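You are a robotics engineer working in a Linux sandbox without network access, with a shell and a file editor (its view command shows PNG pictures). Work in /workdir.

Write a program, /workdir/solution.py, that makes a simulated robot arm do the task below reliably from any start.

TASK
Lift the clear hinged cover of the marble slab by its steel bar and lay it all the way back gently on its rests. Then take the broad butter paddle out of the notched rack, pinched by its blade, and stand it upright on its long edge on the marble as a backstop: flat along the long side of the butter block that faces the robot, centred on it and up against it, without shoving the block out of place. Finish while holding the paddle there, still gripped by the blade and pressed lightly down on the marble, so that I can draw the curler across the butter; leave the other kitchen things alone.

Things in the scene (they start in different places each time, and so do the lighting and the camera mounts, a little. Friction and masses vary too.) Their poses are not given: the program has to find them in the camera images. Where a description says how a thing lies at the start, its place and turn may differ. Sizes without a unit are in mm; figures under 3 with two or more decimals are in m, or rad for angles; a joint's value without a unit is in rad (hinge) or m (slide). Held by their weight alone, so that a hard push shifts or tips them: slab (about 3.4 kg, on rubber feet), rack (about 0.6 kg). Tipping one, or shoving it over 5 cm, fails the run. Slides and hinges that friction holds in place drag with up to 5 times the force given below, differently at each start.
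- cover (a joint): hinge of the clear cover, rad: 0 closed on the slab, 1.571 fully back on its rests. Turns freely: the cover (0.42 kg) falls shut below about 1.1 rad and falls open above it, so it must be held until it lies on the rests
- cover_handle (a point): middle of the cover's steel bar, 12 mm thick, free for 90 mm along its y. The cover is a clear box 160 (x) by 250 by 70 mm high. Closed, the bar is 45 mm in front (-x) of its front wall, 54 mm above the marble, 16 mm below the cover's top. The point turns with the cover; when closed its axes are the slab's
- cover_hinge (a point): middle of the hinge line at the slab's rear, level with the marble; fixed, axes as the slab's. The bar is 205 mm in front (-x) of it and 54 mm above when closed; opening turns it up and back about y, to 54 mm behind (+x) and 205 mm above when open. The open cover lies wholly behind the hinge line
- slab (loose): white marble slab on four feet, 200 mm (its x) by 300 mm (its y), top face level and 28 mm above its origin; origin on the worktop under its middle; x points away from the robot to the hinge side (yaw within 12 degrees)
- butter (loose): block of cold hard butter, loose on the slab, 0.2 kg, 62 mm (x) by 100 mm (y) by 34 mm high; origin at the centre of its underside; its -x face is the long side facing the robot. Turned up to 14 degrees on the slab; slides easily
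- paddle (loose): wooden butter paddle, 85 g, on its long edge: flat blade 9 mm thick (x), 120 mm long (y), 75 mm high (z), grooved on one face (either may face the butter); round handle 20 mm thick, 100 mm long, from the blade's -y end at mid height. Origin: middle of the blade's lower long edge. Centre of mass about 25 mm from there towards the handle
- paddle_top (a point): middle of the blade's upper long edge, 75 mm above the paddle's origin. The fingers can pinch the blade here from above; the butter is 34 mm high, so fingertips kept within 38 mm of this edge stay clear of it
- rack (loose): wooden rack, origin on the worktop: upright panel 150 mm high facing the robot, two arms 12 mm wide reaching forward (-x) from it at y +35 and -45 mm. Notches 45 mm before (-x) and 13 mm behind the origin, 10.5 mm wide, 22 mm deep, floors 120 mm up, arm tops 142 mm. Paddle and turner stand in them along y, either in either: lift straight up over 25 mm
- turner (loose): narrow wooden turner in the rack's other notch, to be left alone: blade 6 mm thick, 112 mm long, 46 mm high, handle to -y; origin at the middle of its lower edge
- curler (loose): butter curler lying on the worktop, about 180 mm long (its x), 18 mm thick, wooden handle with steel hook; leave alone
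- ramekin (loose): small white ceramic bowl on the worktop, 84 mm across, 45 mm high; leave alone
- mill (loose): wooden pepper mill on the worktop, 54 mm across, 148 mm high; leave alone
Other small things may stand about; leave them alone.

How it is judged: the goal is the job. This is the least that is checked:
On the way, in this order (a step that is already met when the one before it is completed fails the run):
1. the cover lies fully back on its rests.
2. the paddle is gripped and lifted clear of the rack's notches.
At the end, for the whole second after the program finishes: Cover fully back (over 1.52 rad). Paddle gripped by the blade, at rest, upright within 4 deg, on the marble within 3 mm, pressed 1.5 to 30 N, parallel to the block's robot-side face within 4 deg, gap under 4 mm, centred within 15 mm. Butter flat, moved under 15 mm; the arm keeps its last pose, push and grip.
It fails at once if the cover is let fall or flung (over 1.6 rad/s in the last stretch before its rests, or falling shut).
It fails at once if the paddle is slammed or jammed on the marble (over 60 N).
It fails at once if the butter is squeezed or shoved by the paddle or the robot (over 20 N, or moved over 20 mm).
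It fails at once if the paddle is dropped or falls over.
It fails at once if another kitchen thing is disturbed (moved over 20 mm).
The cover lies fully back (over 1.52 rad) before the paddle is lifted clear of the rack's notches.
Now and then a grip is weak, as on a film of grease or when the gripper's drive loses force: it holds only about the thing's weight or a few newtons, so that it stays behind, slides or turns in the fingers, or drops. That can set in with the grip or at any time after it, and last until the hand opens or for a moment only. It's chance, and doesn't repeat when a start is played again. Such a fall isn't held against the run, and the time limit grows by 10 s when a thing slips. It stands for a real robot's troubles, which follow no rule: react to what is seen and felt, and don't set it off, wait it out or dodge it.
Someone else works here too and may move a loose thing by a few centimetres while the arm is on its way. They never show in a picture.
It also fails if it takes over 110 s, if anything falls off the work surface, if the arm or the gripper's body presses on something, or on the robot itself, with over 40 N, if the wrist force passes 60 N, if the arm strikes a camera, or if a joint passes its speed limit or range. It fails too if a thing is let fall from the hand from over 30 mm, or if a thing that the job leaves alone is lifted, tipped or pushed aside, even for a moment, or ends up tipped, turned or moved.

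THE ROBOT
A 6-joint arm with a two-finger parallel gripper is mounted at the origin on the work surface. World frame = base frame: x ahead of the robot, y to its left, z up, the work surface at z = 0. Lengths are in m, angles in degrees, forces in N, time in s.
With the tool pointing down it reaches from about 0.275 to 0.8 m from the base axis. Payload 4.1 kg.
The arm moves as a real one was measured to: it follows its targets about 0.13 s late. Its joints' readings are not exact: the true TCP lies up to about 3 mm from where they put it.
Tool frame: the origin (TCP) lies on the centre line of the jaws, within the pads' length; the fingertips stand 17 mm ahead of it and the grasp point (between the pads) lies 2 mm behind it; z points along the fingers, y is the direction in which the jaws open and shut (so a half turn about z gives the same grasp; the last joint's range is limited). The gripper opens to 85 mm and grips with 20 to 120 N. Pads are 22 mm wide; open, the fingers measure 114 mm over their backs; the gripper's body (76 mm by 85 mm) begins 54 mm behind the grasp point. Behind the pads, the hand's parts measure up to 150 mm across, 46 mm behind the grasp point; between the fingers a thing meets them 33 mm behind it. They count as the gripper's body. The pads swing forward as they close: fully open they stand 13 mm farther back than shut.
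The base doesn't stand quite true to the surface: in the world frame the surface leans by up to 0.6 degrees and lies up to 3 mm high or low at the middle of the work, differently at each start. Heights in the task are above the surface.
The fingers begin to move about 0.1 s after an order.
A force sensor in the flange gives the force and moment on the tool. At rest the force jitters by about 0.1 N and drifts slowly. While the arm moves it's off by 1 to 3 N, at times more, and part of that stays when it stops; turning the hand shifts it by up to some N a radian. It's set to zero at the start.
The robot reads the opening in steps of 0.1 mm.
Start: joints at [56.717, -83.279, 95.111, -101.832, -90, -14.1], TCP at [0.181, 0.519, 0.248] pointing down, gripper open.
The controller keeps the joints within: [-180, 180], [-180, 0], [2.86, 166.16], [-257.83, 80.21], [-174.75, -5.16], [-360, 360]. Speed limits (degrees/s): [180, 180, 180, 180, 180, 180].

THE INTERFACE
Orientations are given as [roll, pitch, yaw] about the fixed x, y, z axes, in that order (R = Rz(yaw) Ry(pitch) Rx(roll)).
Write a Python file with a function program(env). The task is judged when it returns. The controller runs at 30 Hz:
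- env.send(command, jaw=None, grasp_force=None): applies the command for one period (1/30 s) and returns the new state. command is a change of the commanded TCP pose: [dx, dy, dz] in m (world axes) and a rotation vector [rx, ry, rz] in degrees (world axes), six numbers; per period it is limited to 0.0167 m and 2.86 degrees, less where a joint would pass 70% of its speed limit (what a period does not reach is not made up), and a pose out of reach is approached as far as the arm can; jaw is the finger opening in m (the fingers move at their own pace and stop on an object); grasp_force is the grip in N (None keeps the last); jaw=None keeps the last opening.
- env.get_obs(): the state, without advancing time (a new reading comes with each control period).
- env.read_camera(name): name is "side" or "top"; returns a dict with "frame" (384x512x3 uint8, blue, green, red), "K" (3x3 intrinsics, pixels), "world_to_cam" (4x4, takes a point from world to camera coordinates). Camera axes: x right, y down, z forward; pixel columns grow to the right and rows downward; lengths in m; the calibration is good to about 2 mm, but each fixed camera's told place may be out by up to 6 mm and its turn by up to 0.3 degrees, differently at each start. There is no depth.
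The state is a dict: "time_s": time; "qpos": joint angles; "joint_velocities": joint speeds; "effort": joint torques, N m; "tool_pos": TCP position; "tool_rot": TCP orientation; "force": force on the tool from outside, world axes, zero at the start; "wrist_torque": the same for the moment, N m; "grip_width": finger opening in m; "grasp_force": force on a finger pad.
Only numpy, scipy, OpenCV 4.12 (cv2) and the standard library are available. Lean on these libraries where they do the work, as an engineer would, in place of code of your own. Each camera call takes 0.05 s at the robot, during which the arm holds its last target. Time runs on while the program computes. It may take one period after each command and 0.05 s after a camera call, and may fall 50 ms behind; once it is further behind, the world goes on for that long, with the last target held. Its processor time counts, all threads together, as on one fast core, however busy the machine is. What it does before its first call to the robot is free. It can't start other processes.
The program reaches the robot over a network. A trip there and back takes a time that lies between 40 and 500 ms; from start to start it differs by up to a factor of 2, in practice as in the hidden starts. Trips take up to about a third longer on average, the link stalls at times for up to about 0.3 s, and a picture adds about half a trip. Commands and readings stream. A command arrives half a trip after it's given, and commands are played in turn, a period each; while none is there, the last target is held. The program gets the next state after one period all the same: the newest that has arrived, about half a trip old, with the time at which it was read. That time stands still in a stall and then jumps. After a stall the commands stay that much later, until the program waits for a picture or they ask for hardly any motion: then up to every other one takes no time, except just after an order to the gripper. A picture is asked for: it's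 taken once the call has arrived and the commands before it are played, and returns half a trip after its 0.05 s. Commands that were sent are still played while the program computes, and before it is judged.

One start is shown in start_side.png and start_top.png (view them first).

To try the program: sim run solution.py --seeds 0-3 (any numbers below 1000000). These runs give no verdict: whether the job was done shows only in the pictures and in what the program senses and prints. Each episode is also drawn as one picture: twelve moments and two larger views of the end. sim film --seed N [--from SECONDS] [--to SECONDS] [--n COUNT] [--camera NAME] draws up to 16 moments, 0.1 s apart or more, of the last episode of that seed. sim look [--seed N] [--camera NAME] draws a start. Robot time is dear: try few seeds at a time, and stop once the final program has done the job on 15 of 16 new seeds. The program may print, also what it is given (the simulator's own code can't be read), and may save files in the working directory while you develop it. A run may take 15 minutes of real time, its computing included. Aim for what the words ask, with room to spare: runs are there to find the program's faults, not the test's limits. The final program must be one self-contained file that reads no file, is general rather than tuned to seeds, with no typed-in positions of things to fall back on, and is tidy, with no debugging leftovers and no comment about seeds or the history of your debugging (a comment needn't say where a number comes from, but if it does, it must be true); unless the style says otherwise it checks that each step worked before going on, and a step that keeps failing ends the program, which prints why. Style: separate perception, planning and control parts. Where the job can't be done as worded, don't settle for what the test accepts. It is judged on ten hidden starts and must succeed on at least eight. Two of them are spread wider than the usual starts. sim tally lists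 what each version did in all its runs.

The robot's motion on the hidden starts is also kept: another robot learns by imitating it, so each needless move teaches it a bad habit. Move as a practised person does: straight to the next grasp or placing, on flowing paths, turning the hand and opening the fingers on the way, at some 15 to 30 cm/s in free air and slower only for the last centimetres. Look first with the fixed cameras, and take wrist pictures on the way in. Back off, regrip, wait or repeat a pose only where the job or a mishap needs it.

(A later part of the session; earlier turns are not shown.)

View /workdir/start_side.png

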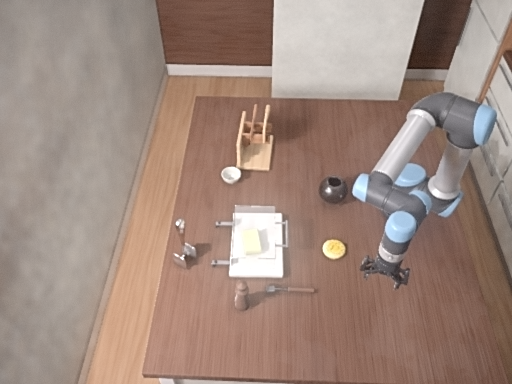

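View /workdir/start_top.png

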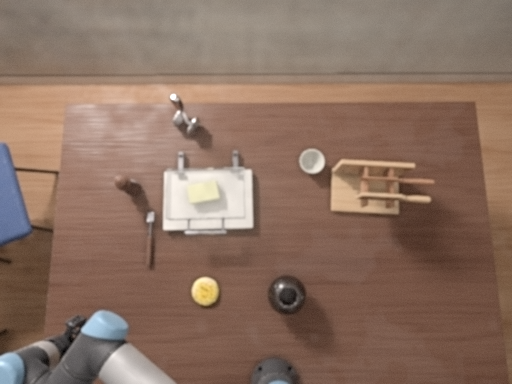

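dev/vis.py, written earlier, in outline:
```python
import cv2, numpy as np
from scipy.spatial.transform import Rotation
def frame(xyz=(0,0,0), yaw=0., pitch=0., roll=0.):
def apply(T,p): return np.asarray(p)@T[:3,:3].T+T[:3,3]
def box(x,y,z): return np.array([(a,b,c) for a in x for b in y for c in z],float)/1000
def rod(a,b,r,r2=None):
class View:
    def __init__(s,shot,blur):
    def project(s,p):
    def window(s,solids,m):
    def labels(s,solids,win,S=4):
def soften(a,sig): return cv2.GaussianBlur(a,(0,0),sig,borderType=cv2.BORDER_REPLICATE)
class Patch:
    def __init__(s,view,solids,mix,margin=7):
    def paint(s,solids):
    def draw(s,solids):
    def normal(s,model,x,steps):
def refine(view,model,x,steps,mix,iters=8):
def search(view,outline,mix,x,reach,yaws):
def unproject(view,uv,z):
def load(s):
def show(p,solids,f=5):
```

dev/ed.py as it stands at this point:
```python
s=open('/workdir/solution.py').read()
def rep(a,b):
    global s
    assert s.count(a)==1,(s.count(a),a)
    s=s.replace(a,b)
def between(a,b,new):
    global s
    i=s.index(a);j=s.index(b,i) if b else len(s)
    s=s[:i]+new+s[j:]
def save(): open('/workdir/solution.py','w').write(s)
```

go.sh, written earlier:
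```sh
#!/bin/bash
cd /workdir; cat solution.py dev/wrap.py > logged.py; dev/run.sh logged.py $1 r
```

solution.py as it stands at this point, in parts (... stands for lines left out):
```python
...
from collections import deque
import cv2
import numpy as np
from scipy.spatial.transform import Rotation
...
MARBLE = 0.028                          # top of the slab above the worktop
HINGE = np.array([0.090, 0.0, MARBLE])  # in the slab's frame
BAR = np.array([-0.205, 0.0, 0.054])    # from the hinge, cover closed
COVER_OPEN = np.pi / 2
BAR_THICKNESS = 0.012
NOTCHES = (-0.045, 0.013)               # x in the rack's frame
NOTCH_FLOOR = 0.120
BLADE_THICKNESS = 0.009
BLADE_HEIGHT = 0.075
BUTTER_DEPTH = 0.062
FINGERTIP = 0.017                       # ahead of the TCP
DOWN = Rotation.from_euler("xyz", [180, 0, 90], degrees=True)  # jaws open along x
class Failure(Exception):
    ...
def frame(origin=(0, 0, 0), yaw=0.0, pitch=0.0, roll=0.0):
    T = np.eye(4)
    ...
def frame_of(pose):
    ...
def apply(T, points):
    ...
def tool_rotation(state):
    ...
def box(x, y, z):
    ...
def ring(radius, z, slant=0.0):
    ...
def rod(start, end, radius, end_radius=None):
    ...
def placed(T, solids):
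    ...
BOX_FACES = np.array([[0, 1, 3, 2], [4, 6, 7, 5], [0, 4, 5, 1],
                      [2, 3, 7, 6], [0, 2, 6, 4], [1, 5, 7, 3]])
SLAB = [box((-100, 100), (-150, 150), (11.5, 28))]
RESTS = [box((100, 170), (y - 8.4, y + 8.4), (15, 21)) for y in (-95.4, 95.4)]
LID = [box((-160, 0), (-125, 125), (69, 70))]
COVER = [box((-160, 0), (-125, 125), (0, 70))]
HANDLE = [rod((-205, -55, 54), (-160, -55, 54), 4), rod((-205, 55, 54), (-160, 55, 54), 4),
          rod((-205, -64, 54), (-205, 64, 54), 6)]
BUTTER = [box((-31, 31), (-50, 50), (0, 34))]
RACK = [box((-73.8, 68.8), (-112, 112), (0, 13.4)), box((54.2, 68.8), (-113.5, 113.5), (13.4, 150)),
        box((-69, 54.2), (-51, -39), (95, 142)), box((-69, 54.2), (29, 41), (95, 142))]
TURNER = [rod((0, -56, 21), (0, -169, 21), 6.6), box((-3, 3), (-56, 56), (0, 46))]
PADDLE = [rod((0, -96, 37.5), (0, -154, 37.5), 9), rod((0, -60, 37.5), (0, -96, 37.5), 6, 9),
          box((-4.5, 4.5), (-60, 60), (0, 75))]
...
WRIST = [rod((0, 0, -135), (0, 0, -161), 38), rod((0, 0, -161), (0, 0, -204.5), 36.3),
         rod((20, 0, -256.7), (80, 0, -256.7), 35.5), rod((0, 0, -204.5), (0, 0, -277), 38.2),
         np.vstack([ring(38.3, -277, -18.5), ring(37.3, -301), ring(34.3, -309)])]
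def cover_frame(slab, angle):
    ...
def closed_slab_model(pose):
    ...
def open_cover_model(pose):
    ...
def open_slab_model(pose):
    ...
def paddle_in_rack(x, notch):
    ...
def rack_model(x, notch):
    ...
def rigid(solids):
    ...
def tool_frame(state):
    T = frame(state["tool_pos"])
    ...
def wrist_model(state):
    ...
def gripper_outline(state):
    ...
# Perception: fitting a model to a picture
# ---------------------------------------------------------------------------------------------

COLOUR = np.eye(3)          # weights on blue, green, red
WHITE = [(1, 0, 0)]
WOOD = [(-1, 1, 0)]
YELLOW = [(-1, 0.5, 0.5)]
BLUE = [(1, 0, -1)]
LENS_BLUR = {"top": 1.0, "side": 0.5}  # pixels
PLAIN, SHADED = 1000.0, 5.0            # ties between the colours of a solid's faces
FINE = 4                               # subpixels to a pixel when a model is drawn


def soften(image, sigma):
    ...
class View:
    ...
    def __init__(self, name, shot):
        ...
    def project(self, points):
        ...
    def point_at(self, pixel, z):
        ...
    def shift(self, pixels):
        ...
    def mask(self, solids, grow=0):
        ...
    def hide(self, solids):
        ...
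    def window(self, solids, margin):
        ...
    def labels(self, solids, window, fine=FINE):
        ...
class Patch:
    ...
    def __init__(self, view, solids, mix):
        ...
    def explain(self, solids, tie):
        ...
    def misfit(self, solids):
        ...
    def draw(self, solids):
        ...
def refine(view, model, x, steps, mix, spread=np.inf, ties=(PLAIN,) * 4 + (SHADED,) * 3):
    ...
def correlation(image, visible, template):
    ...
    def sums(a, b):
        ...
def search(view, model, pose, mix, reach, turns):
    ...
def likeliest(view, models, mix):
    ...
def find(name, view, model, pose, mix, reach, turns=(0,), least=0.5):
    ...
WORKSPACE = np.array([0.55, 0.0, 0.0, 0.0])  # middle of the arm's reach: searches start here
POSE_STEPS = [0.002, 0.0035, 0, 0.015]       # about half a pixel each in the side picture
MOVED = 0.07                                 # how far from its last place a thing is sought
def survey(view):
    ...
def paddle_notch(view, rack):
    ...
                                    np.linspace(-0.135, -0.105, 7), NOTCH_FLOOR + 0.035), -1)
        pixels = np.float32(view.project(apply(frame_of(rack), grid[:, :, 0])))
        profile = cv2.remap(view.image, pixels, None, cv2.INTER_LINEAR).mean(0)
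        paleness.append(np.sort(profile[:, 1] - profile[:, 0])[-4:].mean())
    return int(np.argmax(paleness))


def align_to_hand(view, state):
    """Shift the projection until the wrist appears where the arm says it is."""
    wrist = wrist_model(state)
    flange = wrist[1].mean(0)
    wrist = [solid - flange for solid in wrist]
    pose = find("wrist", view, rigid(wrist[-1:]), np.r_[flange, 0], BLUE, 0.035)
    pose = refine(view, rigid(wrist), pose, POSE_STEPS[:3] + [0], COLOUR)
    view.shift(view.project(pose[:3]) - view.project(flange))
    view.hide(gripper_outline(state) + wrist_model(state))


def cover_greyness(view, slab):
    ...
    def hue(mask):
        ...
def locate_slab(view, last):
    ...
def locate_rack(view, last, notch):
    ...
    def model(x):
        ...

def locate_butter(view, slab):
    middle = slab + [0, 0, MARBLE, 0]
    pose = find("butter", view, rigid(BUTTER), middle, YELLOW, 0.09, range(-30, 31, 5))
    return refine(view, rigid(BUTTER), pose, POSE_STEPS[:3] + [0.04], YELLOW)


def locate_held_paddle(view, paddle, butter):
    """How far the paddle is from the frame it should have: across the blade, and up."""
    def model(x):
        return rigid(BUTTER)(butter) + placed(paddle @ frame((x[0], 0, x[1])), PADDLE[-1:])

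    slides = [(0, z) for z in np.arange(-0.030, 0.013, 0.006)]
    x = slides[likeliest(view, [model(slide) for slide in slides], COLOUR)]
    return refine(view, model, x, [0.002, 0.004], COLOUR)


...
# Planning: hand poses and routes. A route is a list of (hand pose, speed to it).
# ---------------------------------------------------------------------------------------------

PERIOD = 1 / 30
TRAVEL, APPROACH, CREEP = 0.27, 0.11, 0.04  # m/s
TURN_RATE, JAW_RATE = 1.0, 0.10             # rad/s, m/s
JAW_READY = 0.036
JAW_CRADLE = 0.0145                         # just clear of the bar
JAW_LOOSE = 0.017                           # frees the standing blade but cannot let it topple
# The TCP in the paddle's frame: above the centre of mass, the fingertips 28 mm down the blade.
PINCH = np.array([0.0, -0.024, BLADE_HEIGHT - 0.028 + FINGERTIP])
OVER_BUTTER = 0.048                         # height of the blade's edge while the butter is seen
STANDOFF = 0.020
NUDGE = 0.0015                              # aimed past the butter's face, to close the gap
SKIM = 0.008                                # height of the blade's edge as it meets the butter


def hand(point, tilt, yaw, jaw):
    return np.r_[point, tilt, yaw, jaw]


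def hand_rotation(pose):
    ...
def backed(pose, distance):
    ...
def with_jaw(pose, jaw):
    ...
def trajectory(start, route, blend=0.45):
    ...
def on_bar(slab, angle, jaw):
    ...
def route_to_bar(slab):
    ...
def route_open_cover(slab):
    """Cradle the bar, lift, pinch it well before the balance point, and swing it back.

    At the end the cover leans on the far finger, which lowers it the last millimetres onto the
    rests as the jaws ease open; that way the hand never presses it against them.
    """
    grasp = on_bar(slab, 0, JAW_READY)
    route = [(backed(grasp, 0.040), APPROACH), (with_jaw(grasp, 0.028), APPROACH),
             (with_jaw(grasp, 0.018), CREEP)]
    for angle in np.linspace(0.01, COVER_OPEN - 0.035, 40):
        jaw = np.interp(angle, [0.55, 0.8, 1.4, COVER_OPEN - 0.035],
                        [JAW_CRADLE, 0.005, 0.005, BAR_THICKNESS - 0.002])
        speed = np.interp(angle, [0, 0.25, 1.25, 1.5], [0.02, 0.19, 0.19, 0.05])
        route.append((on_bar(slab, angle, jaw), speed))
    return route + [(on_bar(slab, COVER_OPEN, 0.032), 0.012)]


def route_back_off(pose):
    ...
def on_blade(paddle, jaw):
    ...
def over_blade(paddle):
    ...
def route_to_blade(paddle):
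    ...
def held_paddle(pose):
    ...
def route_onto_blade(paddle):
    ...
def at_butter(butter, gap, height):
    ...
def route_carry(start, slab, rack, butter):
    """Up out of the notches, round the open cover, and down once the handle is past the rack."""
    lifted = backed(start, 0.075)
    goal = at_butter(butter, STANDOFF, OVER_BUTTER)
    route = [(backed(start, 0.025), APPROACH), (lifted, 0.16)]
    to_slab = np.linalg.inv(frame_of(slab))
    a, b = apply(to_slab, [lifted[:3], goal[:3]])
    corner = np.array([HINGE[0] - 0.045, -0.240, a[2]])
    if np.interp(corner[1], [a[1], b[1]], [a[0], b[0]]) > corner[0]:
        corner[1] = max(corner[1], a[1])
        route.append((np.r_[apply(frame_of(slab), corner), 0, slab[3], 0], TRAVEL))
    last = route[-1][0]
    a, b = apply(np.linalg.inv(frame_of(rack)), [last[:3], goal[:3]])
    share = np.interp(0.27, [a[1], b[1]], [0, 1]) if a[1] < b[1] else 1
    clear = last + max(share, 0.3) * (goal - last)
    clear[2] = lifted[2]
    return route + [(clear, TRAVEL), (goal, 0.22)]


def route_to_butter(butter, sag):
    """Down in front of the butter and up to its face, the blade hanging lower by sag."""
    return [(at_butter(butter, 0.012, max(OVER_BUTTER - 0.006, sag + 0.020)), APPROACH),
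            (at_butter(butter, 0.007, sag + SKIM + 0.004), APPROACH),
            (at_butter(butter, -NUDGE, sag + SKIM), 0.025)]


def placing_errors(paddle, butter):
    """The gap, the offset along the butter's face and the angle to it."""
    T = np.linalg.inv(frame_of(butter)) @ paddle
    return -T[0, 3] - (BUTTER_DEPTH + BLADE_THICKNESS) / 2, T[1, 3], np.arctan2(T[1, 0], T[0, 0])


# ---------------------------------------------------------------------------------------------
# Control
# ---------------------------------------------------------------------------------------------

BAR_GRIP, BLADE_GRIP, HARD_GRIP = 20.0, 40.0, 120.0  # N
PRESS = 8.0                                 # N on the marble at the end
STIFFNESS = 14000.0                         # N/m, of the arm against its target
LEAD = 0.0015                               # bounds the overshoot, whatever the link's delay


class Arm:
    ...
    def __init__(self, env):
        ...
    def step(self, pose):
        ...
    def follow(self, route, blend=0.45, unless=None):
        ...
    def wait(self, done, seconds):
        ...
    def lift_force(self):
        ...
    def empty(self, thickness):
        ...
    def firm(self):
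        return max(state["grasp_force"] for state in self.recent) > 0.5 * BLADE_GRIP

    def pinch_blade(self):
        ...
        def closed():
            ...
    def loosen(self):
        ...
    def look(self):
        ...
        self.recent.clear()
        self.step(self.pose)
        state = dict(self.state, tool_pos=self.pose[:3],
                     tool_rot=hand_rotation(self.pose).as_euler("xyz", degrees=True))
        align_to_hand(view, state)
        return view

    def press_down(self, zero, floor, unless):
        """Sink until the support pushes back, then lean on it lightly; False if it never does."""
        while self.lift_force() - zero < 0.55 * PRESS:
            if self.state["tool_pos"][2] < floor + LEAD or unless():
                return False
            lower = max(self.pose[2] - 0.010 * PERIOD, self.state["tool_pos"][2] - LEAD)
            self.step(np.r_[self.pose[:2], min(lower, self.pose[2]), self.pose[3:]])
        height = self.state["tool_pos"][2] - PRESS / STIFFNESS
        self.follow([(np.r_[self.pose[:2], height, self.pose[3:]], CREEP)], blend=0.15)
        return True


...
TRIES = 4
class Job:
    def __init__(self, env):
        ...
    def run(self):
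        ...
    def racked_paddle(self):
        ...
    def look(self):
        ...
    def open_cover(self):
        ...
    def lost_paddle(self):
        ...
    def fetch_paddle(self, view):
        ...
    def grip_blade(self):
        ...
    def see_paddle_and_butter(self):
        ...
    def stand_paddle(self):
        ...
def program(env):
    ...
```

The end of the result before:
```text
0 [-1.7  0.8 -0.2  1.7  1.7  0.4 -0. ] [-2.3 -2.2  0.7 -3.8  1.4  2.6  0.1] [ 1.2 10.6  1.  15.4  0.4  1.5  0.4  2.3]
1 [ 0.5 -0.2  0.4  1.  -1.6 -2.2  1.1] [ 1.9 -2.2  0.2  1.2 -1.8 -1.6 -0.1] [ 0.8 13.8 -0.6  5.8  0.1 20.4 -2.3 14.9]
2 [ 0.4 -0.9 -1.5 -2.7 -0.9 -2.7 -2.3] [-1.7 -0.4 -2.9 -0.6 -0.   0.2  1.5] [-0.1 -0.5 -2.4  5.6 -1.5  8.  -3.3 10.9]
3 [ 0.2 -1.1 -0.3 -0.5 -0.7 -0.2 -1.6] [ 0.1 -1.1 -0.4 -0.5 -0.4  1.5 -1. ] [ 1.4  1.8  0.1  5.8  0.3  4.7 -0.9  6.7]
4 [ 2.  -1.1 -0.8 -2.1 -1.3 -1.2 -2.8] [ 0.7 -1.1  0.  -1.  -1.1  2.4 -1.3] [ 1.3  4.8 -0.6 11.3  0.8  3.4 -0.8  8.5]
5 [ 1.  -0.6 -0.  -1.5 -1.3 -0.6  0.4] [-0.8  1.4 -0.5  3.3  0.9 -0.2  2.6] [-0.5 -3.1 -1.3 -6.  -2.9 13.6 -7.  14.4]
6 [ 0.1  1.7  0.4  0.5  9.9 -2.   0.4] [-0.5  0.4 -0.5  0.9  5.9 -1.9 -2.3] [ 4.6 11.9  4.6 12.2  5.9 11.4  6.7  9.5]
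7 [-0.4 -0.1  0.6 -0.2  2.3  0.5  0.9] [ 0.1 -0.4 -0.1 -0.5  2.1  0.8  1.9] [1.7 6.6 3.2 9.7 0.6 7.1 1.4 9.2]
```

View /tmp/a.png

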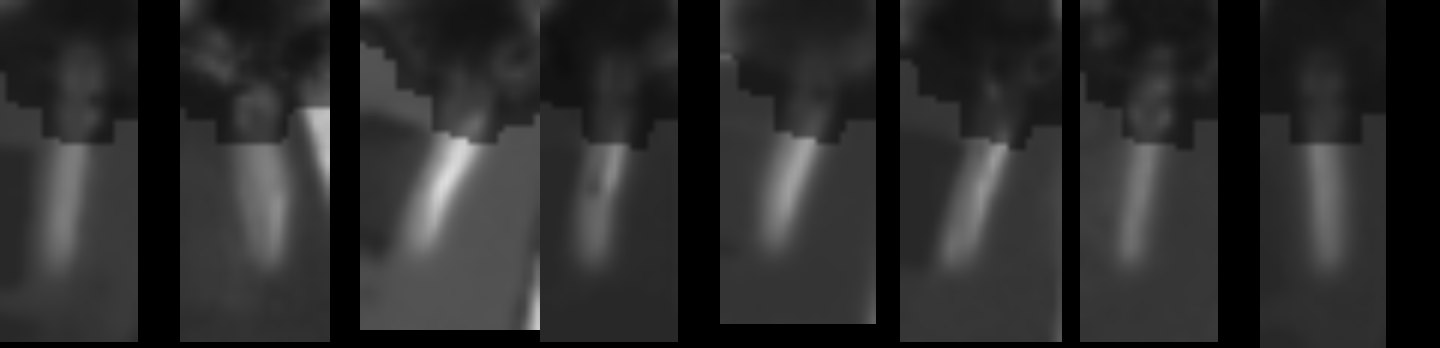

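```bash
cd /workdir/dev; cat > t6.py <<'E'
import sys,pickle,time;sys.path.insert(0,'/workdir')
from solution import *
import vis
np.set_printoptions(precision=1,suppress=True,linewidth=190)
ims=[]
for s in range(8):
  d=pickle.load(open(f'/workdir/data/r{s}.pkl','rb'))
  for k in (1,2,3):
    _,i,c=d['shots'][k];o=d['log'][i][2];v=View('side',c);align_to_hand(v,o)
    T=tool_frame(o);a=T[:3,2];l=np.cross(a,v.eye-T[:3,3]);l/=np.linalg.norm(l)
    S,L=np.meshgrid(np.arange(-.35,.03,.00075),np.arange(-.07,.07,.00075),indexing='ij')
    im=cv2.remap(v.image,np.float32(v.project(T[:3,3]+S[...,None]*a+L[...,None]*l)),None,cv2.INTER_CUBIC)
    im=np.uint8((im*110/im.mean()).clip(0,255))
    for x in (-.038,0,.038): im[::6,int(round((x+.07)/.00075))]=(0,0,255)
    ims.append(im)
cv2.imwrite('/tmp/a.png',vis.tile(ims,9))
E
python3 t6.py
```

View /tmp/a.png

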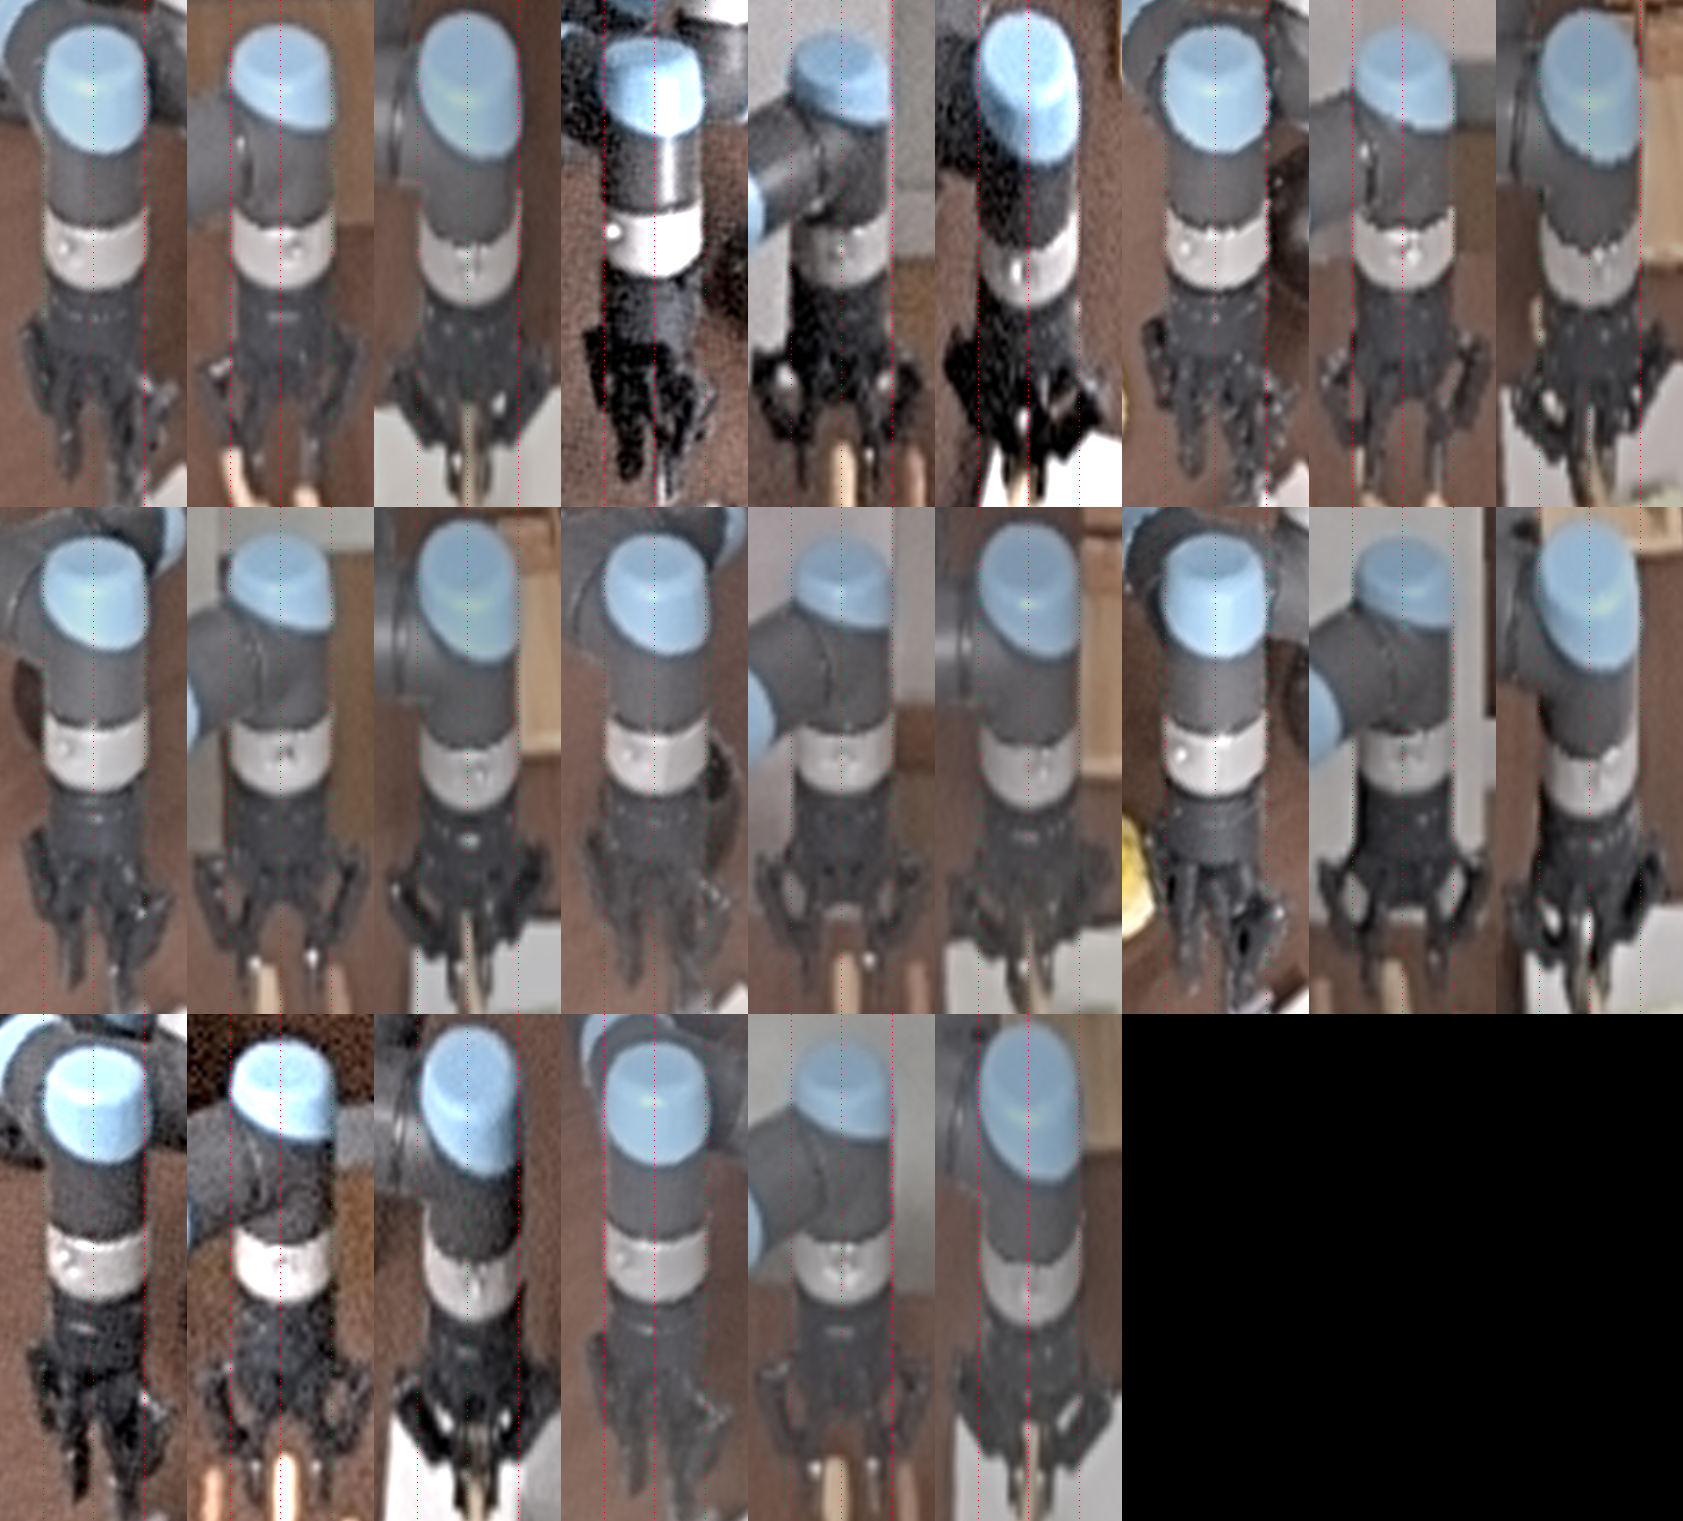

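```bash
cd /workdir/dev; cat > t7.py <<'E'
import sys,pickle,time;sys.path.insert(0,'/workdir')
from solution import *
np.set_printoptions(precision=1,suppress=True,linewidth=190)
Z=np.array([-295,-282,-235,-220,-196,-183,-170,-152,-140,-128])/1000
def edges(v,o):
    T=tool_frame(o);a=T[:3,2];l=np.cross(a,v.eye-T[:3,3]);l/=np.linalg.norm(l)
    out=[]
    off=np.arange(-.008,.0081,.0005)
    for z in Z:
      row=[]
      for side in (-1,1):
        S,L=np.meshgrid(z+np.linspace(-.007,.007,8),side*.0375+off,indexing='ij')
        def samp(dl): return cv2.remap(v.image,np.float32(v.project(T[:3,3]+S[...,None]*a+(L[...,None]+dl)*l)),None,cv2.INTER_CUBIC).mean(0)
        p,q=samp(.002),samp(-.002);e=np.linalg.norm(p-q,axis=1);i=e.argmax();row.append((off[i]*1000,e[i]/(p.mean()+10)))
      out.append(row)
    return np.array(out),l
A=[]
for s in range(8):
  d=pickle.load(open(f'/workdir/data/r{s}.pkl','rb'));r=[]
  for k in (1,2,3,4):
    _,i,c=d['shots'][k];o=d['log'][i][2];v=View('side',c);P0=v.project(o['tool_pos']);align_to_hand(v,o);sh=(v.project(o['tool_pos'])-P0)[0]*np.linalg.norm(v.eye-o['tool_pos'])/.4945
    e,l=edges(v,o);A.append(e)
    if s in(1,6) and k in(2,3): print(e[:,0,0],e[:,1,0],e[:,0,1]*100//1,e[:,1,1]*100//1)
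    ok=(abs(e[...,0])<7.5)&(e[...,1]>.08)
    dl=np.mean([np.median(e[ok[:,j],j,0]) for j in (0,1)]);r.append((dl,-sh,dl-sh))
  print(s,*np.array(r).T)
A=np.array(A);print(np.median(A[...,0],0).T,np.median(abs(A[...,0]-np.median(A[...,0],0)),0).T,np.median(A[...,1],0).T*100,sep='\n')
E
python3 t7.py
```

```text
0 [1.4 2.3 1.3 1.3] [-6.7 -6.1 -4.3 -4.5] [-5.3 -3.9 -3.1 -3.3]
[-2.5 -3.5 -4.   4.5  8.  -1.  -1.5 -2.  -2.  -1.5] [-2.  -1.5 -4.  -4.  -4.5 -1.5 -3.   0.  -4.  -8. ] [ 54.  77.   6.  15.   9.  75. 163. 195. 251. 251.] [60. 62. 56. 51. 38. 33. 39. 62. 35. 29.]
[-3.5 -3.   8.  -1.5 -1.5  0.  -1.5 -3.  -1.  -1. ] [-1.5 -1.  -0.5 -1.   0.5  0.  -0.5 -1.5 -8.  -3.5] [ 58.  61.  45.  58. 136. 113.  27.  51. 123. 238.] [156. 124.  62.  53.  81. 122. 148. 113.  92.  40.]
1 [-2.7 -2.4 -1.2 -1.4] [-0.  -1.   1.6  0.9] [-2.8 -3.4  0.4 -0.5]
2 [1.8 1.9 0.  0.3] [11.8 12.9 13.8 13.6] [13.5 14.7 13.8 13.8]
3 [ 0.8 -1.   0.4  0. ] [-2.8 -1.9 -0.4 -0.2] [-2.1 -2.9 -0.  -0.2]
4 [ 1.4  0.3 -0.5 -0.2] [-0.7  1.4  1.4  1.6] [0.7 1.7 0.9 1.3]
5 [ 0.8  1.3 -0.2  0.5] [1.9 1.2 5.8 5.3] [2.6 2.4 5.5 5.8]
[0.5 4.  8.  7.5 1.5 3.  3.  7.5 5.  1.5] [ 3.  -7.   3.   1.5  4.  -2.  -5.5 -2.5 -6.   3. ] [124.  66.  23.  13.  29.  77.  85.  92.  17.  19.] [83. 43. 79. 70. 52. 32. 55. 95. 87. 92.]
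[ 3.5  3.  -8.  -6.5  4.   4.   5.   7.   8.   8. ] [-2.  -5.   4.5  4.   3.5 -1.  -6.5 -8.  -1.5  5. ] [ 95.  92.  12.  22.  98. 103. 121.  99.  48.  68.] [ 59.  74. 140. 134. 139.  77.  33.  46. 107. 138.]
6 [2.9 1.4 1.5 2.8] [-5.3 -4.5 -2.6 -3.2] [-2.4 -3.1 -1.1 -0.4]
7 [1.1 2.5 1.3 1.3] [0.  3.9 2.9 3.4] [1.1 6.4 4.2 4.6]
[[ 0.   1.5 -0.5 -1.2  2.   1.   1.3  4.   4.8  2.3]
 [-1.5 -0.5 -0.5  0.5  1.5  1.5  0.5 -2.  -4.7 -2.2]]
[[1.  1.8 7.3 5.  2.8 0.5 0.8 2.5 3.3 2.8]
 [1.5 2.8 1.8 1.  1.5 1.  2.  2.  2.5 3.8]]
[[57.9 54.4 16.3 16.7 29.4 61.6 61.8 60.3 59.6 44.1]
 [63.9 67.7 57.9 55.5 59.1 76.9 75.5 66.7 80.2 41.2]]
```

```bash
cd /workdir/dev; cat > t8.py <<'E'
import sys,pickle,time;sys.path.insert(0,'/workdir')
from solution import *
np.set_printoptions(precision=1,suppress=True,linewidth=190,floatmode='fixed')
def grad(v,T,z0,z1,half,plane):
    a=T[:3,2];l=T[:3,1] if plane else np.cross(v.eye-T[:3,3],a);l=l/np.linalg.norm(l)
    S,L=np.meshgrid(np.arange(z0,z1,.002),np.arange(-half-.008,half+.0081,.001),indexing='ij')
    im=cv2.remap(v.image,np.float32(v.project(T[:3,3]+S[...,None]*a+L[...,None]*l)),None,cv2.INTER_CUBIC)
    return im
def sym(v,T,z0,z1,half,inner,plane,pw):
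    im=grad(v,T,z0,z1,half,plane);im=cv2.GaussianBlur(im,(0,0),1.5,sigmaY=1.5);im=np.log(im.clip(0)+.15*im.mean())
    gx=cv2.Sobel(im,-1,1,0);gy=cv2.Sobel(im,-1,0,1)*.5
    xx,yy,xy=(gx*gx).sum(2),(gy*gy).sum(2),(gx*gy).sum(2);m=(xx+yy+1e-9)**(1-pw/2);A,B=(xx-yy)/m,2*xy/m
    c=A.shape[1]//2;sc=[];h=int(half*1000);r=np.arange(int(inner*1000),h)
    for dl in range(-8,9):
        sc.append((A[:,c+dl+r]*A[:,c+dl-r]-B[:,c+dl+r]*B[:,c+dl-r]).sum())
    return np.array(sc)
def peak(sc):
    i=sc[1:-1].argmax()+1;return i-8+.5*(sc[i-1]-sc[i+1])/(sc[i-1]-2*sc[i]+sc[i+1])
for s in range(8):
  d=pickle.load(open(f'/workdir/data/r{s}.pkl','rb'));r=[]
  for k in (1,2,3,4):
    _,i,c=d['shots'][k];o=d['log'][i][2];v=View('side',c);P0=v.project(o['tool_pos']);align_to_hand(v,o);sh=-(v.project(o['tool_pos'])-P0)[0]*np.linalg.norm(v.eye-o['tool_pos'])/.4945
    T=tool_frame(o)
    g=sym(v,T,-.12,-.02,.07,.02,1,.7);w=sym(v,T,-.21,-.12,.044,.024,0,.7);cp=sym(v,T,-.335,-.29,.044,.02,0,.7)
    e=[sh,peak(g),peak(w),peak(cp),peak(g+w+cp),np.nan]
    if k>2:
        P=held_paddle(np.r_[o['tool_pos'],0,np.radians(o['tool_rot'][2]-90),0]);model=lambda x:placed(P@frame((x[0],0,x[1])),PADDLE[-1:])
        e[-1]=refine(v,model,(0,0),[.002,0],[(0,-1,1)],ties=(PLAIN,)*4)[0]*1000
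    r.append(e)
  r=np.array(r);print(s,*r.T,r[:,0]+r[:,4])
E
python3 t8.py
```

```text
0 [-6.7 -6.1 -4.3 -4.5] [5.0 1.6 1.9 1.3] [-1.5 -1.6 -1.4 -1.7] [-0.8  0.2  0.0  0.1] [-1.4 -1.1 -0.1  0.8] [nan nan 0.6 0.4] [-8.0 -7.2 -4.4 -3.7]
1 [-0.0 -1.0  1.6  0.9] [-2.8 -4.0 -6.9 -4.2] [ 1.7  1.1  0.1 -0.7] [4.3 2.6 2.3 2.5] [ 1.3 -3.9 -6.9 -3.1] [ nan  nan -0.8 -2.3] [ 1.3 -4.9 -5.2 -2.2]
2 [11.8 12.9 13.8 13.6] [1.7 1.9 2.7 5.3] [-1.1 -0.7 -0.4 -1.1] [0.6 0.3 0.4 1.8] [-0.4 -0.5  1.8 -0.9] [ nan  nan -0.3 -0.1] [11.4 12.3 15.6 12.7]
3 [-2.8 -1.9 -0.4 -0.2] [-2.2  0.3  3.0  5.9] [-1.2  0.1 -0.9 -1.0] [-0.1  1.3  1.5  2.1] [-1.2  0.4 -0.5 -0.2] [nan nan 1.3 0.4] [-4.0 -1.5 -0.9 -0.4]
4 [-0.7  1.4  1.4  1.6] [-4.0 -1.2 -1.0  2.1] [-1.0 -1.3 -0.6 -0.5] [-0.3  0.7  1.2  2.2] [-0.7 -1.2 -0.5  0.4] [nan nan 1.7 1.0] [-1.4  0.2  0.9  2.0]
5 [1.9 1.2 5.8 5.3] [-3.6  0.4  3.4 -3.1] [ 0.9 -1.2  0.2  0.8] [ 0.6 -0.1  3.1  2.2] [ 0.6 -0.3  3.2  0.8] [ nan  nan -0.7 -0.6] [2.5 0.9 9.0 6.1]
6 [-5.3 -4.5 -2.6 -3.2] [-6.3 -1.6  5.9  6.0] [-4.0 -2.3 -4.7 -5.7] [-1.7 -0.3 -0.9 -1.3] [-4.0 -1.2 -2.0  5.9] [nan nan 4.6 5.6] [-9.3 -5.7 -4.6  2.8]
7 [0.0 3.9 2.9 3.4] [-4.9  1.0  1.4  1.6] [-1.4 -1.0 -1.9 -1.8] [-0.7  0.3  1.2  0.5] [-1.2 -0.1 -0.8  1.2] [nan nan 0.9 0.3] [-1.2  3.7  2.1  4.6]
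```

```bash
cd /workdir/dev; python3 - <<'E'
from ed import *
rep('''def align_to_hand(view, state):''','''def flange_offset(view, state):
    """How far sideways the flange's axis of symmetry lies in the picture, as a world vector.

    It compares the directions of edges, so light from one side does not bias it.
    """
    T = tool_frame(state)
    across = np.cross(view.eye - T[:3, 3], T[:3, 2])
    across /= np.linalg.norm(across)
    along, aside = np.mgrid[-210:-120:2, -52:53][..., None] / 1000
    pixels = np.float32(view.project(T[:3, 3] + along * T[:3, 2] + aside * across))
    strip = soften(cv2.remap(view.image, pixels, None, cv2.INTER_CUBIC), 1.5).clip(0)
    strip = np.log(strip + 0.15 * strip.mean())
    edges = ((cv2.Sobel(strip, -1, 1, 0) + 0.5j * cv2.Sobel(strip, -1, 0, 1)) ** 2).sum(2)
    edges /= np.abs(edges) ** 0.65 + 1e-9
    rim = np.arange(24, 44)
    scores = np.array([(edges[:, c + rim] * edges[:, c - rim]).real.sum() for c in range(44, 61)])
    i = scores[1:-1].argmax() + 1
    bend = min(scores[i - 1] - 2 * scores[i] + scores[i + 1], -1e-9)
    return across * (i - 8 + np.clip((scores[i - 1] - scores[i + 1]) / (2 * bend), -1, 1)) / 1000


def align_to_hand(view, state):''')
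rep('''    view.hide(gripper_outline''','''    view.shift(view.project(flange + flange_offset(view, state)) - view.project(flange))
    view.hide(gripper_outline''')
between('def locate_held_paddle','# ----','''def blade_sag(view, paddle):
    """Roughly how far the held blade hangs below the frame that it should have."""
    sags = np.arange(-0.012, 0.029, 0.004)
    blades = [placed(paddle @ frame((0, 0, -sag)), PADDLE[-1:]) for sag in sags]
    return sags[likeliest(view, blades, REDDISH)]


def relocate_butter(view, slab, paddle):
    """The butter's pose while the held paddle may cover part of it."""
    view.hide(placed(paddle, PADDLE))
    return locate_butter(view, slab)


def same_pixels(pose, old_view, view):
    """A pose measured in one side picture, under the hand correction of another."""
    return np.r_[view.point_at(old_view.project(pose[:3]), pose[2]), pose[3]]


''')
rep("BLUE = [(1, 0, -1)]","REDDISH = [(0, -1, 1)]\nBLUE = [(1, 0, -1)]")
rep("JAW_CRADLE = 0.0145 ","JAW_CRADLE = 0.0155 ")
rep("STANDOFF = 0.020","STANDOFF = 0.025")
rep("NUDGE = 0.0015 ","NUDGE = 0.002  ")
rep("SKIM = 0.008 ","SKIM = 0.007 ")
rep('''[(backed(grasp, 0.040), APPROACH), (with_jaw(grasp, 0.028), APPROACH),
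             (with_jaw(grasp, 0.018), CREEP)]''','''[(backed(grasp, 0.045), APPROACH), (with_jaw(backed(grasp, 0.020), 0.027), APPROACH),
             (with_jaw(backed(grasp, 0.003), JAW_CRADLE), 0.07), (with_jaw(grasp, JAW_CRADLE), 0.02)]''')
rep("[0.02, 0.19, 0.19, 0.05]","[0.03, 0.19, 0.19, 0.05]")
rep("[(backed(start, 0.025), APPROACH), (lifted, 0.16)]","[(backed(start, 0.018), CREEP), (lifted, 0.18)]")
rep('''def placing_errors(paddle, butter):
    """The gap, the offset along the butter's face and the angle to it."""
    T = np.linalg.inv(frame_of(butter)) @ paddle
    return -T[0, 3] - (BUTTER_DEPTH + BLADE_THICKNESS) / 2, T[1, 3], np.arctan2(T[1, 0], T[0, 0])
''','''def route_from_butter(pose, butter):
    return [(backed(pose, 0.006), CREEP), (at_butter(butter, STANDOFF, OVER_BUTTER), APPROACH)]


def has_moved(before, after):
    """True if two poses of the butter differ by more than a half-covered view explains."""
    shift = apply(np.linalg.inv(frame_of(before)), after[:3])
    return abs(shift[0]) > 0.005 or abs(shift[1]) > 0.008 or abs(after[3] - before[3]) > 0.08


def placing_errors(paddle, butter):
    """The gap, the offset along the butter's face and the angle to it."""
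    T = np.linalg.inv(frame_of(butter)) @ paddle
    return np.array([-T[0, 3] - (BUTTER_DEPTH + BLADE_THICKNESS) / 2, T[1, 3],
                     np.arctan2(T[1, 0], T[0, 0])])
''')
rep("BAR_GRIP, BLADE_GRIP, HARD_GRIP = 20.0, 40.0, 120.0  # N","BAR_GRIP, BLADE_GRIP = 20.0, 50.0           # N")
rep('''max(state["grasp_force"] for state in self.recent) > 0.5 * BLADE_GRIP''','''self.state["grasp_force"] > 0.8 * BLADE_GRIP''')
between("    def press_down","# ----",'''    def at_height(self, z):
        return np.r_[self.pose[:2], z, self.pose[3:]]

    def press_down(self, zero, floor):
        """Sink until the support pushes back, then lean on it lightly.

        False if the hand gets down to the floor height without that, or loses the blade.
        """
        while self.lift_force() - zero < 0.55 * PRESS:
            height = self.state["tool_pos"][2]
            if height < floor or self.empty(BLADE_THICKNESS):
                return False
            lower = max(self.pose[2] - 0.010 * PERIOD, height - LEAD)
            self.step(self.at_height(min(lower, self.pose[2])))
        self.follow([(self.at_height(self.state["tool_pos"][2] - PRESS / STIFFNESS), CREEP)], 0.15)
        return True


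''')
between("TRIES = 4",None,'''TRIES = 4
PLACING_LIMITS = np.array([0.005, 0.012, np.radians(5)])  # as seen in the half-covered last view


class Job:
    def __init__(self, env):
        self.arm = Arm(env)
        self.slab, self.rack, self.notch = survey(View("top", env.read_camera("top")))
        self.cover_open = False
        self.view = None            # the last picture in which the whole butter showed
        self.butter = None
        self.slipped = False        # the blade may have moved in the fingers since it was gripped

    def run(self):
        self.open_cover()
        for _ in range(TRIES):
            if self.fetch_paddle():
                self.stand_paddle()
                return
            print("The paddle stayed behind; going back for it.")
            self.arm.follow([(over_blade(self.racked_paddle()), APPROACH)])
            self.look_at_slab()
        raise Failure("the paddle keeps slipping out of the fingers")

    def racked_paddle(self):
        return paddle_in_rack(self.rack, self.notch)

    def look_at_slab(self):
        self.view = self.arm.look()
        self.slab, self.cover_open = locate_slab(self.view, self.slab)
        print("slab", self.slab, self.cover_open)
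        if self.cover_open:
            self.view.hide(open_cover_model(self.slab))

    def look_at_butter(self):
        view = self.arm.look()
        view.hide(open_cover_model(self.slab))
        return view

    def open_cover(self):
        """Ends above the paddle, with a picture that shows the cover open."""
        arm = self.arm
        for _ in range(TRIES):
            arm.follow(route_to_bar(self.slab))
            self.look_at_slab()
            swing = route_open_cover(self.slab)
            if not self.cover_open and not arm.follow(swing, 0.35, lambda: arm.empty(BAR_THICKNESS)):
                print("The bar slipped from the fingers.")
            arm.follow(route_back_off(arm.pose) + route_to_blade(self.racked_paddle()))
            self.look_at_slab()
            if self.cover_open:
                return
        raise Failure("the cover does not stay open")

    def grip_blade(self):
        for _ in range(TRIES):
            if self.arm.pinch_blade():
                self.slipped = False
                return
            self.arm.loosen()
        raise Failure("cannot get a firm grip on the blade")

    def lost_paddle(self):
        """Note a fading grip, and tell whether the paddle is gone."""
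        self.slipped |= not self.arm.firm()
        return self.arm.empty(BLADE_THICKNESS)

    def fetch_paddle(self):
        """From above the paddle to above the marble; False if the paddle stays in the rack."""
        arm = self.arm
        self.butter = locate_butter(self.view, self.slab)
        self.rack = locate_rack(self.view, self.rack, self.notch)
        print("rack", self.rack, "butter", self.butter)
        arm.follow(route_onto_blade(self.racked_paddle()))
        grasp = with_jaw(arm.pose, 0)

        def trouble():
            in_notch = np.linalg.norm(arm.pose[:3] - grasp[:3]) < 0.013
            return self.lost_paddle() or (self.slipped and in_notch)

        for _ in range(TRIES):
            self.grip_blade()
            if arm.follow(route_carry(grasp, self.slab, self.rack, self.butter), unless=trouble):
                return True
            if self.lost_paddle():
                if np.linalg.norm(arm.state["tool_pos"][:2] - grasp[:2]) > 0.06:
                    raise Failure("the paddle fell out of the fingers on the way")
                return False
            print("The grip faded while the paddle was still in the rack; gripping again.")
            arm.follow([(grasp, CREEP)], 0.25)
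            arm.loosen()
        raise Failure("the grip on the blade keeps fading")

    def stand_paddle(self):
        """Stand the paddle against the butter, and again if the butter is then not in place."""
        arm = self.arm
        for attempt in range(TRIES):
            if attempt:
                print("The butter is not against the paddle; placing it again.")
                arm.follow(route_from_butter(arm.pose, self.butter), 0.3)
            view = self.look_at_butter()
            zero = arm.lift_force()
            sag = blade_sag(view, held_paddle(arm.pose))
            seen = relocate_butter(view, self.slab, held_paddle(arm.pose))
            known = same_pixels(self.butter, self.view, view)
            self.butter = seen if attempt or has_moved(known, seen) else known
            print("hover", known, seen - known, "sag", sag, self.slipped)
            self.slipped |= sag > 0.009
            allowance = max(sag + 0.006, 0) if self.slipped and arm.firm() else 0
            arm.follow(route_to_butter(self.butter, allowance), 0.35, self.lost_paddle)
            view = self.press_paddle(zero)
            butter = relocate_butter(view, self.slab, held_paddle(arm.pose))
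            errors = placing_errors(held_paddle(arm.pose), butter)
            print("errors", errors)
            if np.all(np.abs(errors) < PLACING_LIMITS):
                return
        raise Failure("the paddle does not come to lie against the butter")

    def press_paddle(self, zero):
        """Press the blade on the marble, with a new grip if it has slid; return a last picture."""
        arm = self.arm
        level = at_butter(self.butter, 0, 0)[2]
        for _ in range(TRIES):
            pressed = arm.press_down(zero, level - (0.001 if self.slipped else 0.006))
            print("pressed", pressed, self.slipped, arm.state["tool_pos"][2] - level, arm.state["time_s"])
            if self.lost_paddle():
                raise Failure("the paddle fell out of the fingers over the marble")
            if pressed and not self.slipped:
                view = self.look_at_butter()
                print("force", arm.lift_force() - zero)
                if arm.firm() and 0.4 * PRESS < arm.lift_force() - zero < 2.5 * PRESS:
                    return view
            print("The blade slid in the fingers; gripping it again where it stands.")
            arm.loosen()
            arm.follow([(arm.at_height(level + 0.001), CREEP)], 0.2)
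            self.grip_blade()
        raise Failure("the paddle keeps sliding in the fingers when it is pressed down")


def program(env):
    try:
        Job(env).run()
    except Failure as failure:
        print(f"Stopped: {failure}.")
''')
save()
E
cat > t9.py <<'E'
import sys,pickle,time;sys.path.insert(0,'/workdir')
from solution import *
np.set_printoptions(precision=1,suppress=True,linewidth=190,floatmode='fixed')
for s in sys.argv[1:]:
  d=pickle.load(open(f'/workdir/data/r{s}.pkl','rb'));r=[]
  for k in (3,4):
    _,i,c=d['shots'][k];o=d['log'][i][2];v=View('side',c);align_to_hand(v,o)
    P=held_paddle(np.r_[o['tool_pos'],0,np.radians(o['tool_rot'][2]-90),0]);model=lambda x:placed(P@frame((x[0],0,x[1])),PADDLE[-1:])
    sags=np.arange(-0.02, 0.029, 0.004)
    r+=[np.array([refine(v,model,(0,0),[.002,0],[(0,-1,1)],ties=(PLAIN,)*4)[0]]+[sags[likeliest(v,[model((0,-z)) for z in sags],m)] for m in (REDDISH,WHITE,[(-1,0,1)],COLOUR)])*1000]
  print(s,*r)
E
python3 t9.py 0 1 2 3 4 5 6 7; ./go.sh 8-15
```

```text
0 [  0.0 -12.0  -4.0  -8.0 -16.0] [-0.4  0.0  0.0 -8.0  0.0]
1 [ -0.8 -12.0  -8.0 -16.0  -8.0] [ -3.0 -20.0  -8.0 -20.0  -4.0]
2 [-0.6 -4.0 -4.0 -4.0 -4.0] [-0.8 -4.0  0.0 -8.0  4.0]
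3 [  0.3  -4.0  -4.0 -12.0  -4.0] [-0.2 -4.0  0.0 -8.0  0.0]
4 [  0.9  -8.0  -8.0 -12.0  -8.0] [ 0.6 -8.0 -4.0 -8.0 -4.0]
5 [-0.6  0.0  8.0 -8.0  8.0] [ -0.0  -8.0   4.0 -16.0   4.0]
6 [  0.2  -8.0   0.0 -12.0   0.0] [  0.2 -12.0   8.0 -12.0   8.0]
7 [ -0.3 -12.0  -8.0 -16.0  -8.0] [ -0.8 -12.0  -8.0 -12.0 -12.0]
seed 8: ran (22.15 s, 0.31 s of it while the program computed)
  peaks (forces smoothed over 0.04 s; joint_speed as a share of its limit): {'wrist_N': 15.54, 'joint_speed': 0.36}
  printed:
    slab [0.5944 0.1547 0.     0.1155] False
    slab [0.594  0.1541 0.     0.1163] True
    rack [ 0.5795 -0.1775 -0.     -0.1194 -0.0019  0.0043  0.    ] butter [0.6153 0.1525 0.028  0.0968]
    hover [0.6157 0.1541 0.028  0.0968] [ 0.0003  0.001   0.     -0.0382] sag -0.004 False
    pressed True False -9.288309810677464e-05 20.0583
    force 5.68213147083888
    errors [-0.0024  0.0024  0.0039]
seed 9: ran (21.98 s, 0.38 s of it while the program computed)
  peaks (forces smoothed over 0.04 s; joint_speed as a share of its limit): {'wrist_N': 16.92, 'joint_speed': 0.36}
  printed:
    slab [0.5888 0.2261 0.     0.1147] False
    slab [0.5872 0.2252 0.     0.1155] True
    rack [ 0.4341 -0.3382  0.     -0.1792  0.0008  0.0116  0.    ] butter [0.6013 0.2498 0.028  0.3076]
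    hover [0.5995 0.251  0.028  0.3076] [-0.0006 -0.0014  0.      0.0029] sag -0.008 True
    pressed True True 0.004902103899900284 18.675
    The blade slid in the fingers; gripping it again where it stands.
    pressed True False 0.00113071706643951 20.075
    force 7.207880625474752
    errors [-0.0044  0.0035  0.0042]
seed 10: ran (20.32 s, 0.34 s of it while the program computed)
  peaks (forces smoothed over 0.04 s; joint_speed as a share of its limit): {'wrist_N': 17.77, 'joint_speed': 0.39}
  printed:
    slab [ 0.5492  0.1678  0.     -0.1372] False
    slab [ 0.5474  0.1696 -0.     -0.139 ] True
    rack [ 0.5854 -0.157  -0.     -0.0973  0.0023  0.0111  0.    ] butter [0.5576 0.149  0.028  0.0053]
    hover [0.5576 0.1495 0.028  0.0053] [0.0002 0.0003 0.     0.0073] sag -0.004 False
    pressed True False 0.0014456632958083498 18.3167
    force 6.957701654168757
    errors [-0.0006  0.0008  0.0321]
seed 11: ran (20.53 s, 0.33 s of it while the program computed)
  peaks (forces smoothed over 0.04 s; joint_speed as a share of its limit): {'wrist_N': 16.64, 'joint_speed': 0.44}
  printed:
    slab [ 0.5193  0.2694  0.     -0.1886] False
    slab [ 0.5183  0.2706  0.     -0.1852] True
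    rack [ 0.5142 -0.1575 -0.     -0.0477 -0.0017  0.01    0.    ] butter [ 0.5252  0.2913  0.028  -0.3589]
    hover [ 0.5233  0.2947  0.028  -0.3589] [-0.0008  0.0005 -0.     -0.009 ] sag -0.004 False
    pressed True False -0.0010194360867063351 18.6167
    force 6.003763385906133
    errors [-0.0017  0.0033  0.0118]
seed 12: ran (21.83 s, 0.22 s of it while the program computed)
  peaks (forces smoothed over 0.04 s; joint_speed as a share of its limit): {'wrist_N': 15.81, 'joint_speed': 0.4}
  printed:
    slab [ 0.583   0.2052  0.     -0.1272] False
    slab [ 0.5786  0.2074  0.     -0.1252] True
    rack [ 0.4934 -0.2034 -0.     -0.0413 -0.0111  0.008   0.    ] butter [ 0.5855  0.1941  0.028  -0.3055]
    The grip faded while the paddle was still in the rack; gripping again.
    hover [ 0.582   0.1958  0.028  -0.3055] [-0.0022  0.0008  0.     -0.0589] sag 0.004 False
    pressed True False -0.0014857761271564324 20.0333
    force 5.642252493492046
    errors [0.001  0.0044 0.0243]
seed 13: ran (21.02 s, 0.42 s of it while the program computed)
  peaks (forces smoothed over 0.04 s; joint_speed as a share of its limit): {'wrist_N': 15.2, 'joint_speed': 0.37}
  printed:
    slab [ 0.5987  0.18    0.     -0.0908] False
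    slab [ 0.5954  0.1806  0.     -0.0921] True
    rack [ 0.5415 -0.3359  0.      0.031  -0.0033  0.0038  0.    ] butter [ 0.5986  0.2026  0.028  -0.3395]
    hover [ 0.5988  0.2054  0.028  -0.3395] [-0.0009  0.0005  0.     -0.0211] sag -0.012 False
    pressed True False 0.0015376184848063662 19.1667
    force 6.71052907904799
    errors [-0.0017  0.0048  0.0021]
seed 14: ran (21.67 s, 0.35 s of it while the program computed)
  peaks (forces smoothed over 0.04 s; joint_speed as a share of its limit): {'wrist_N': 16.77, 'joint_speed': 0.38}
  printed:
    slab [0.5982 0.1088 0.     0.1428] False
    slab [0.5965 0.1095 0.     0.1426] True
    rack [ 0.6298 -0.2021  0.     -0.1713 -0.     -0.0026  0.    ] butter [0.6104 0.1138 0.028  0.2375]
    hover [0.6104 0.1137 0.028  0.2375] [ 0.0001  0.0006 -0.      0.0051] sag -0.008 False
    pressed True False -0.0008840499811738345 19.5833
    force 6.229497478507428
    errors [-0.0025  0.0015  0.0088]
seed 15: ran (24.24 s, 0.28 s of it while the program computed)
  peaks (forces smoothed over 0.04 s; joint_speed as a share of its limit): {'wrist_N': 17.09, 'joint_speed': 0.4}
  printed:
    slab [ 0.5449  0.168  -0.     -0.1856] False
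    slab [ 0.5439  0.1711 -0.     -0.1799] True
    rack [ 0.482  -0.3389  0.      0.042   0.0005  0.001   0.    ] butter [ 0.5546  0.1526  0.028  -0.254 ]
    hover [ 0.5547  0.1542  0.028  -0.254 ] [-0.0015 -0.0004 -0.     -0.0137] sag -0.012 False
    pressed True False 0.004234128947742499 18.4167
    force 6.865738050300811
    errors [-0.0051  0.0078  0.0169]
    The butter is not against the paddle; placing it again.
    hover [ 0.5492  0.1508  0.028  -0.254 ] [ 0.0005 -0.0027 -0.     -0.0162] sag 0.0 False
    pressed True False 0.004159146628764834 22.3167
    force 7.629876968132658
    errors [-0.0007 -0.0005  0.0309]
seed 8 drawn, picture: /workdir/pics/film_43_8.png
seed 9 drawn, picture: /workdir/pics/film_43_9.png
seed 10 drawn, picture: /workdir/pics/film_43_10.png
seed 11 drawn, picture: /workdir/pics/film_43_11.png
seed 12 drawn, picture: /workdir/pics/film_43_12.png
seed 13 drawn, picture: /workdir/pics/film_43_13.png
seed 14 drawn, picture: /workdir/pics/film_43_14.png
seed 15 drawn, picture: /workdir/pics/film_43_15.png
8 run
```

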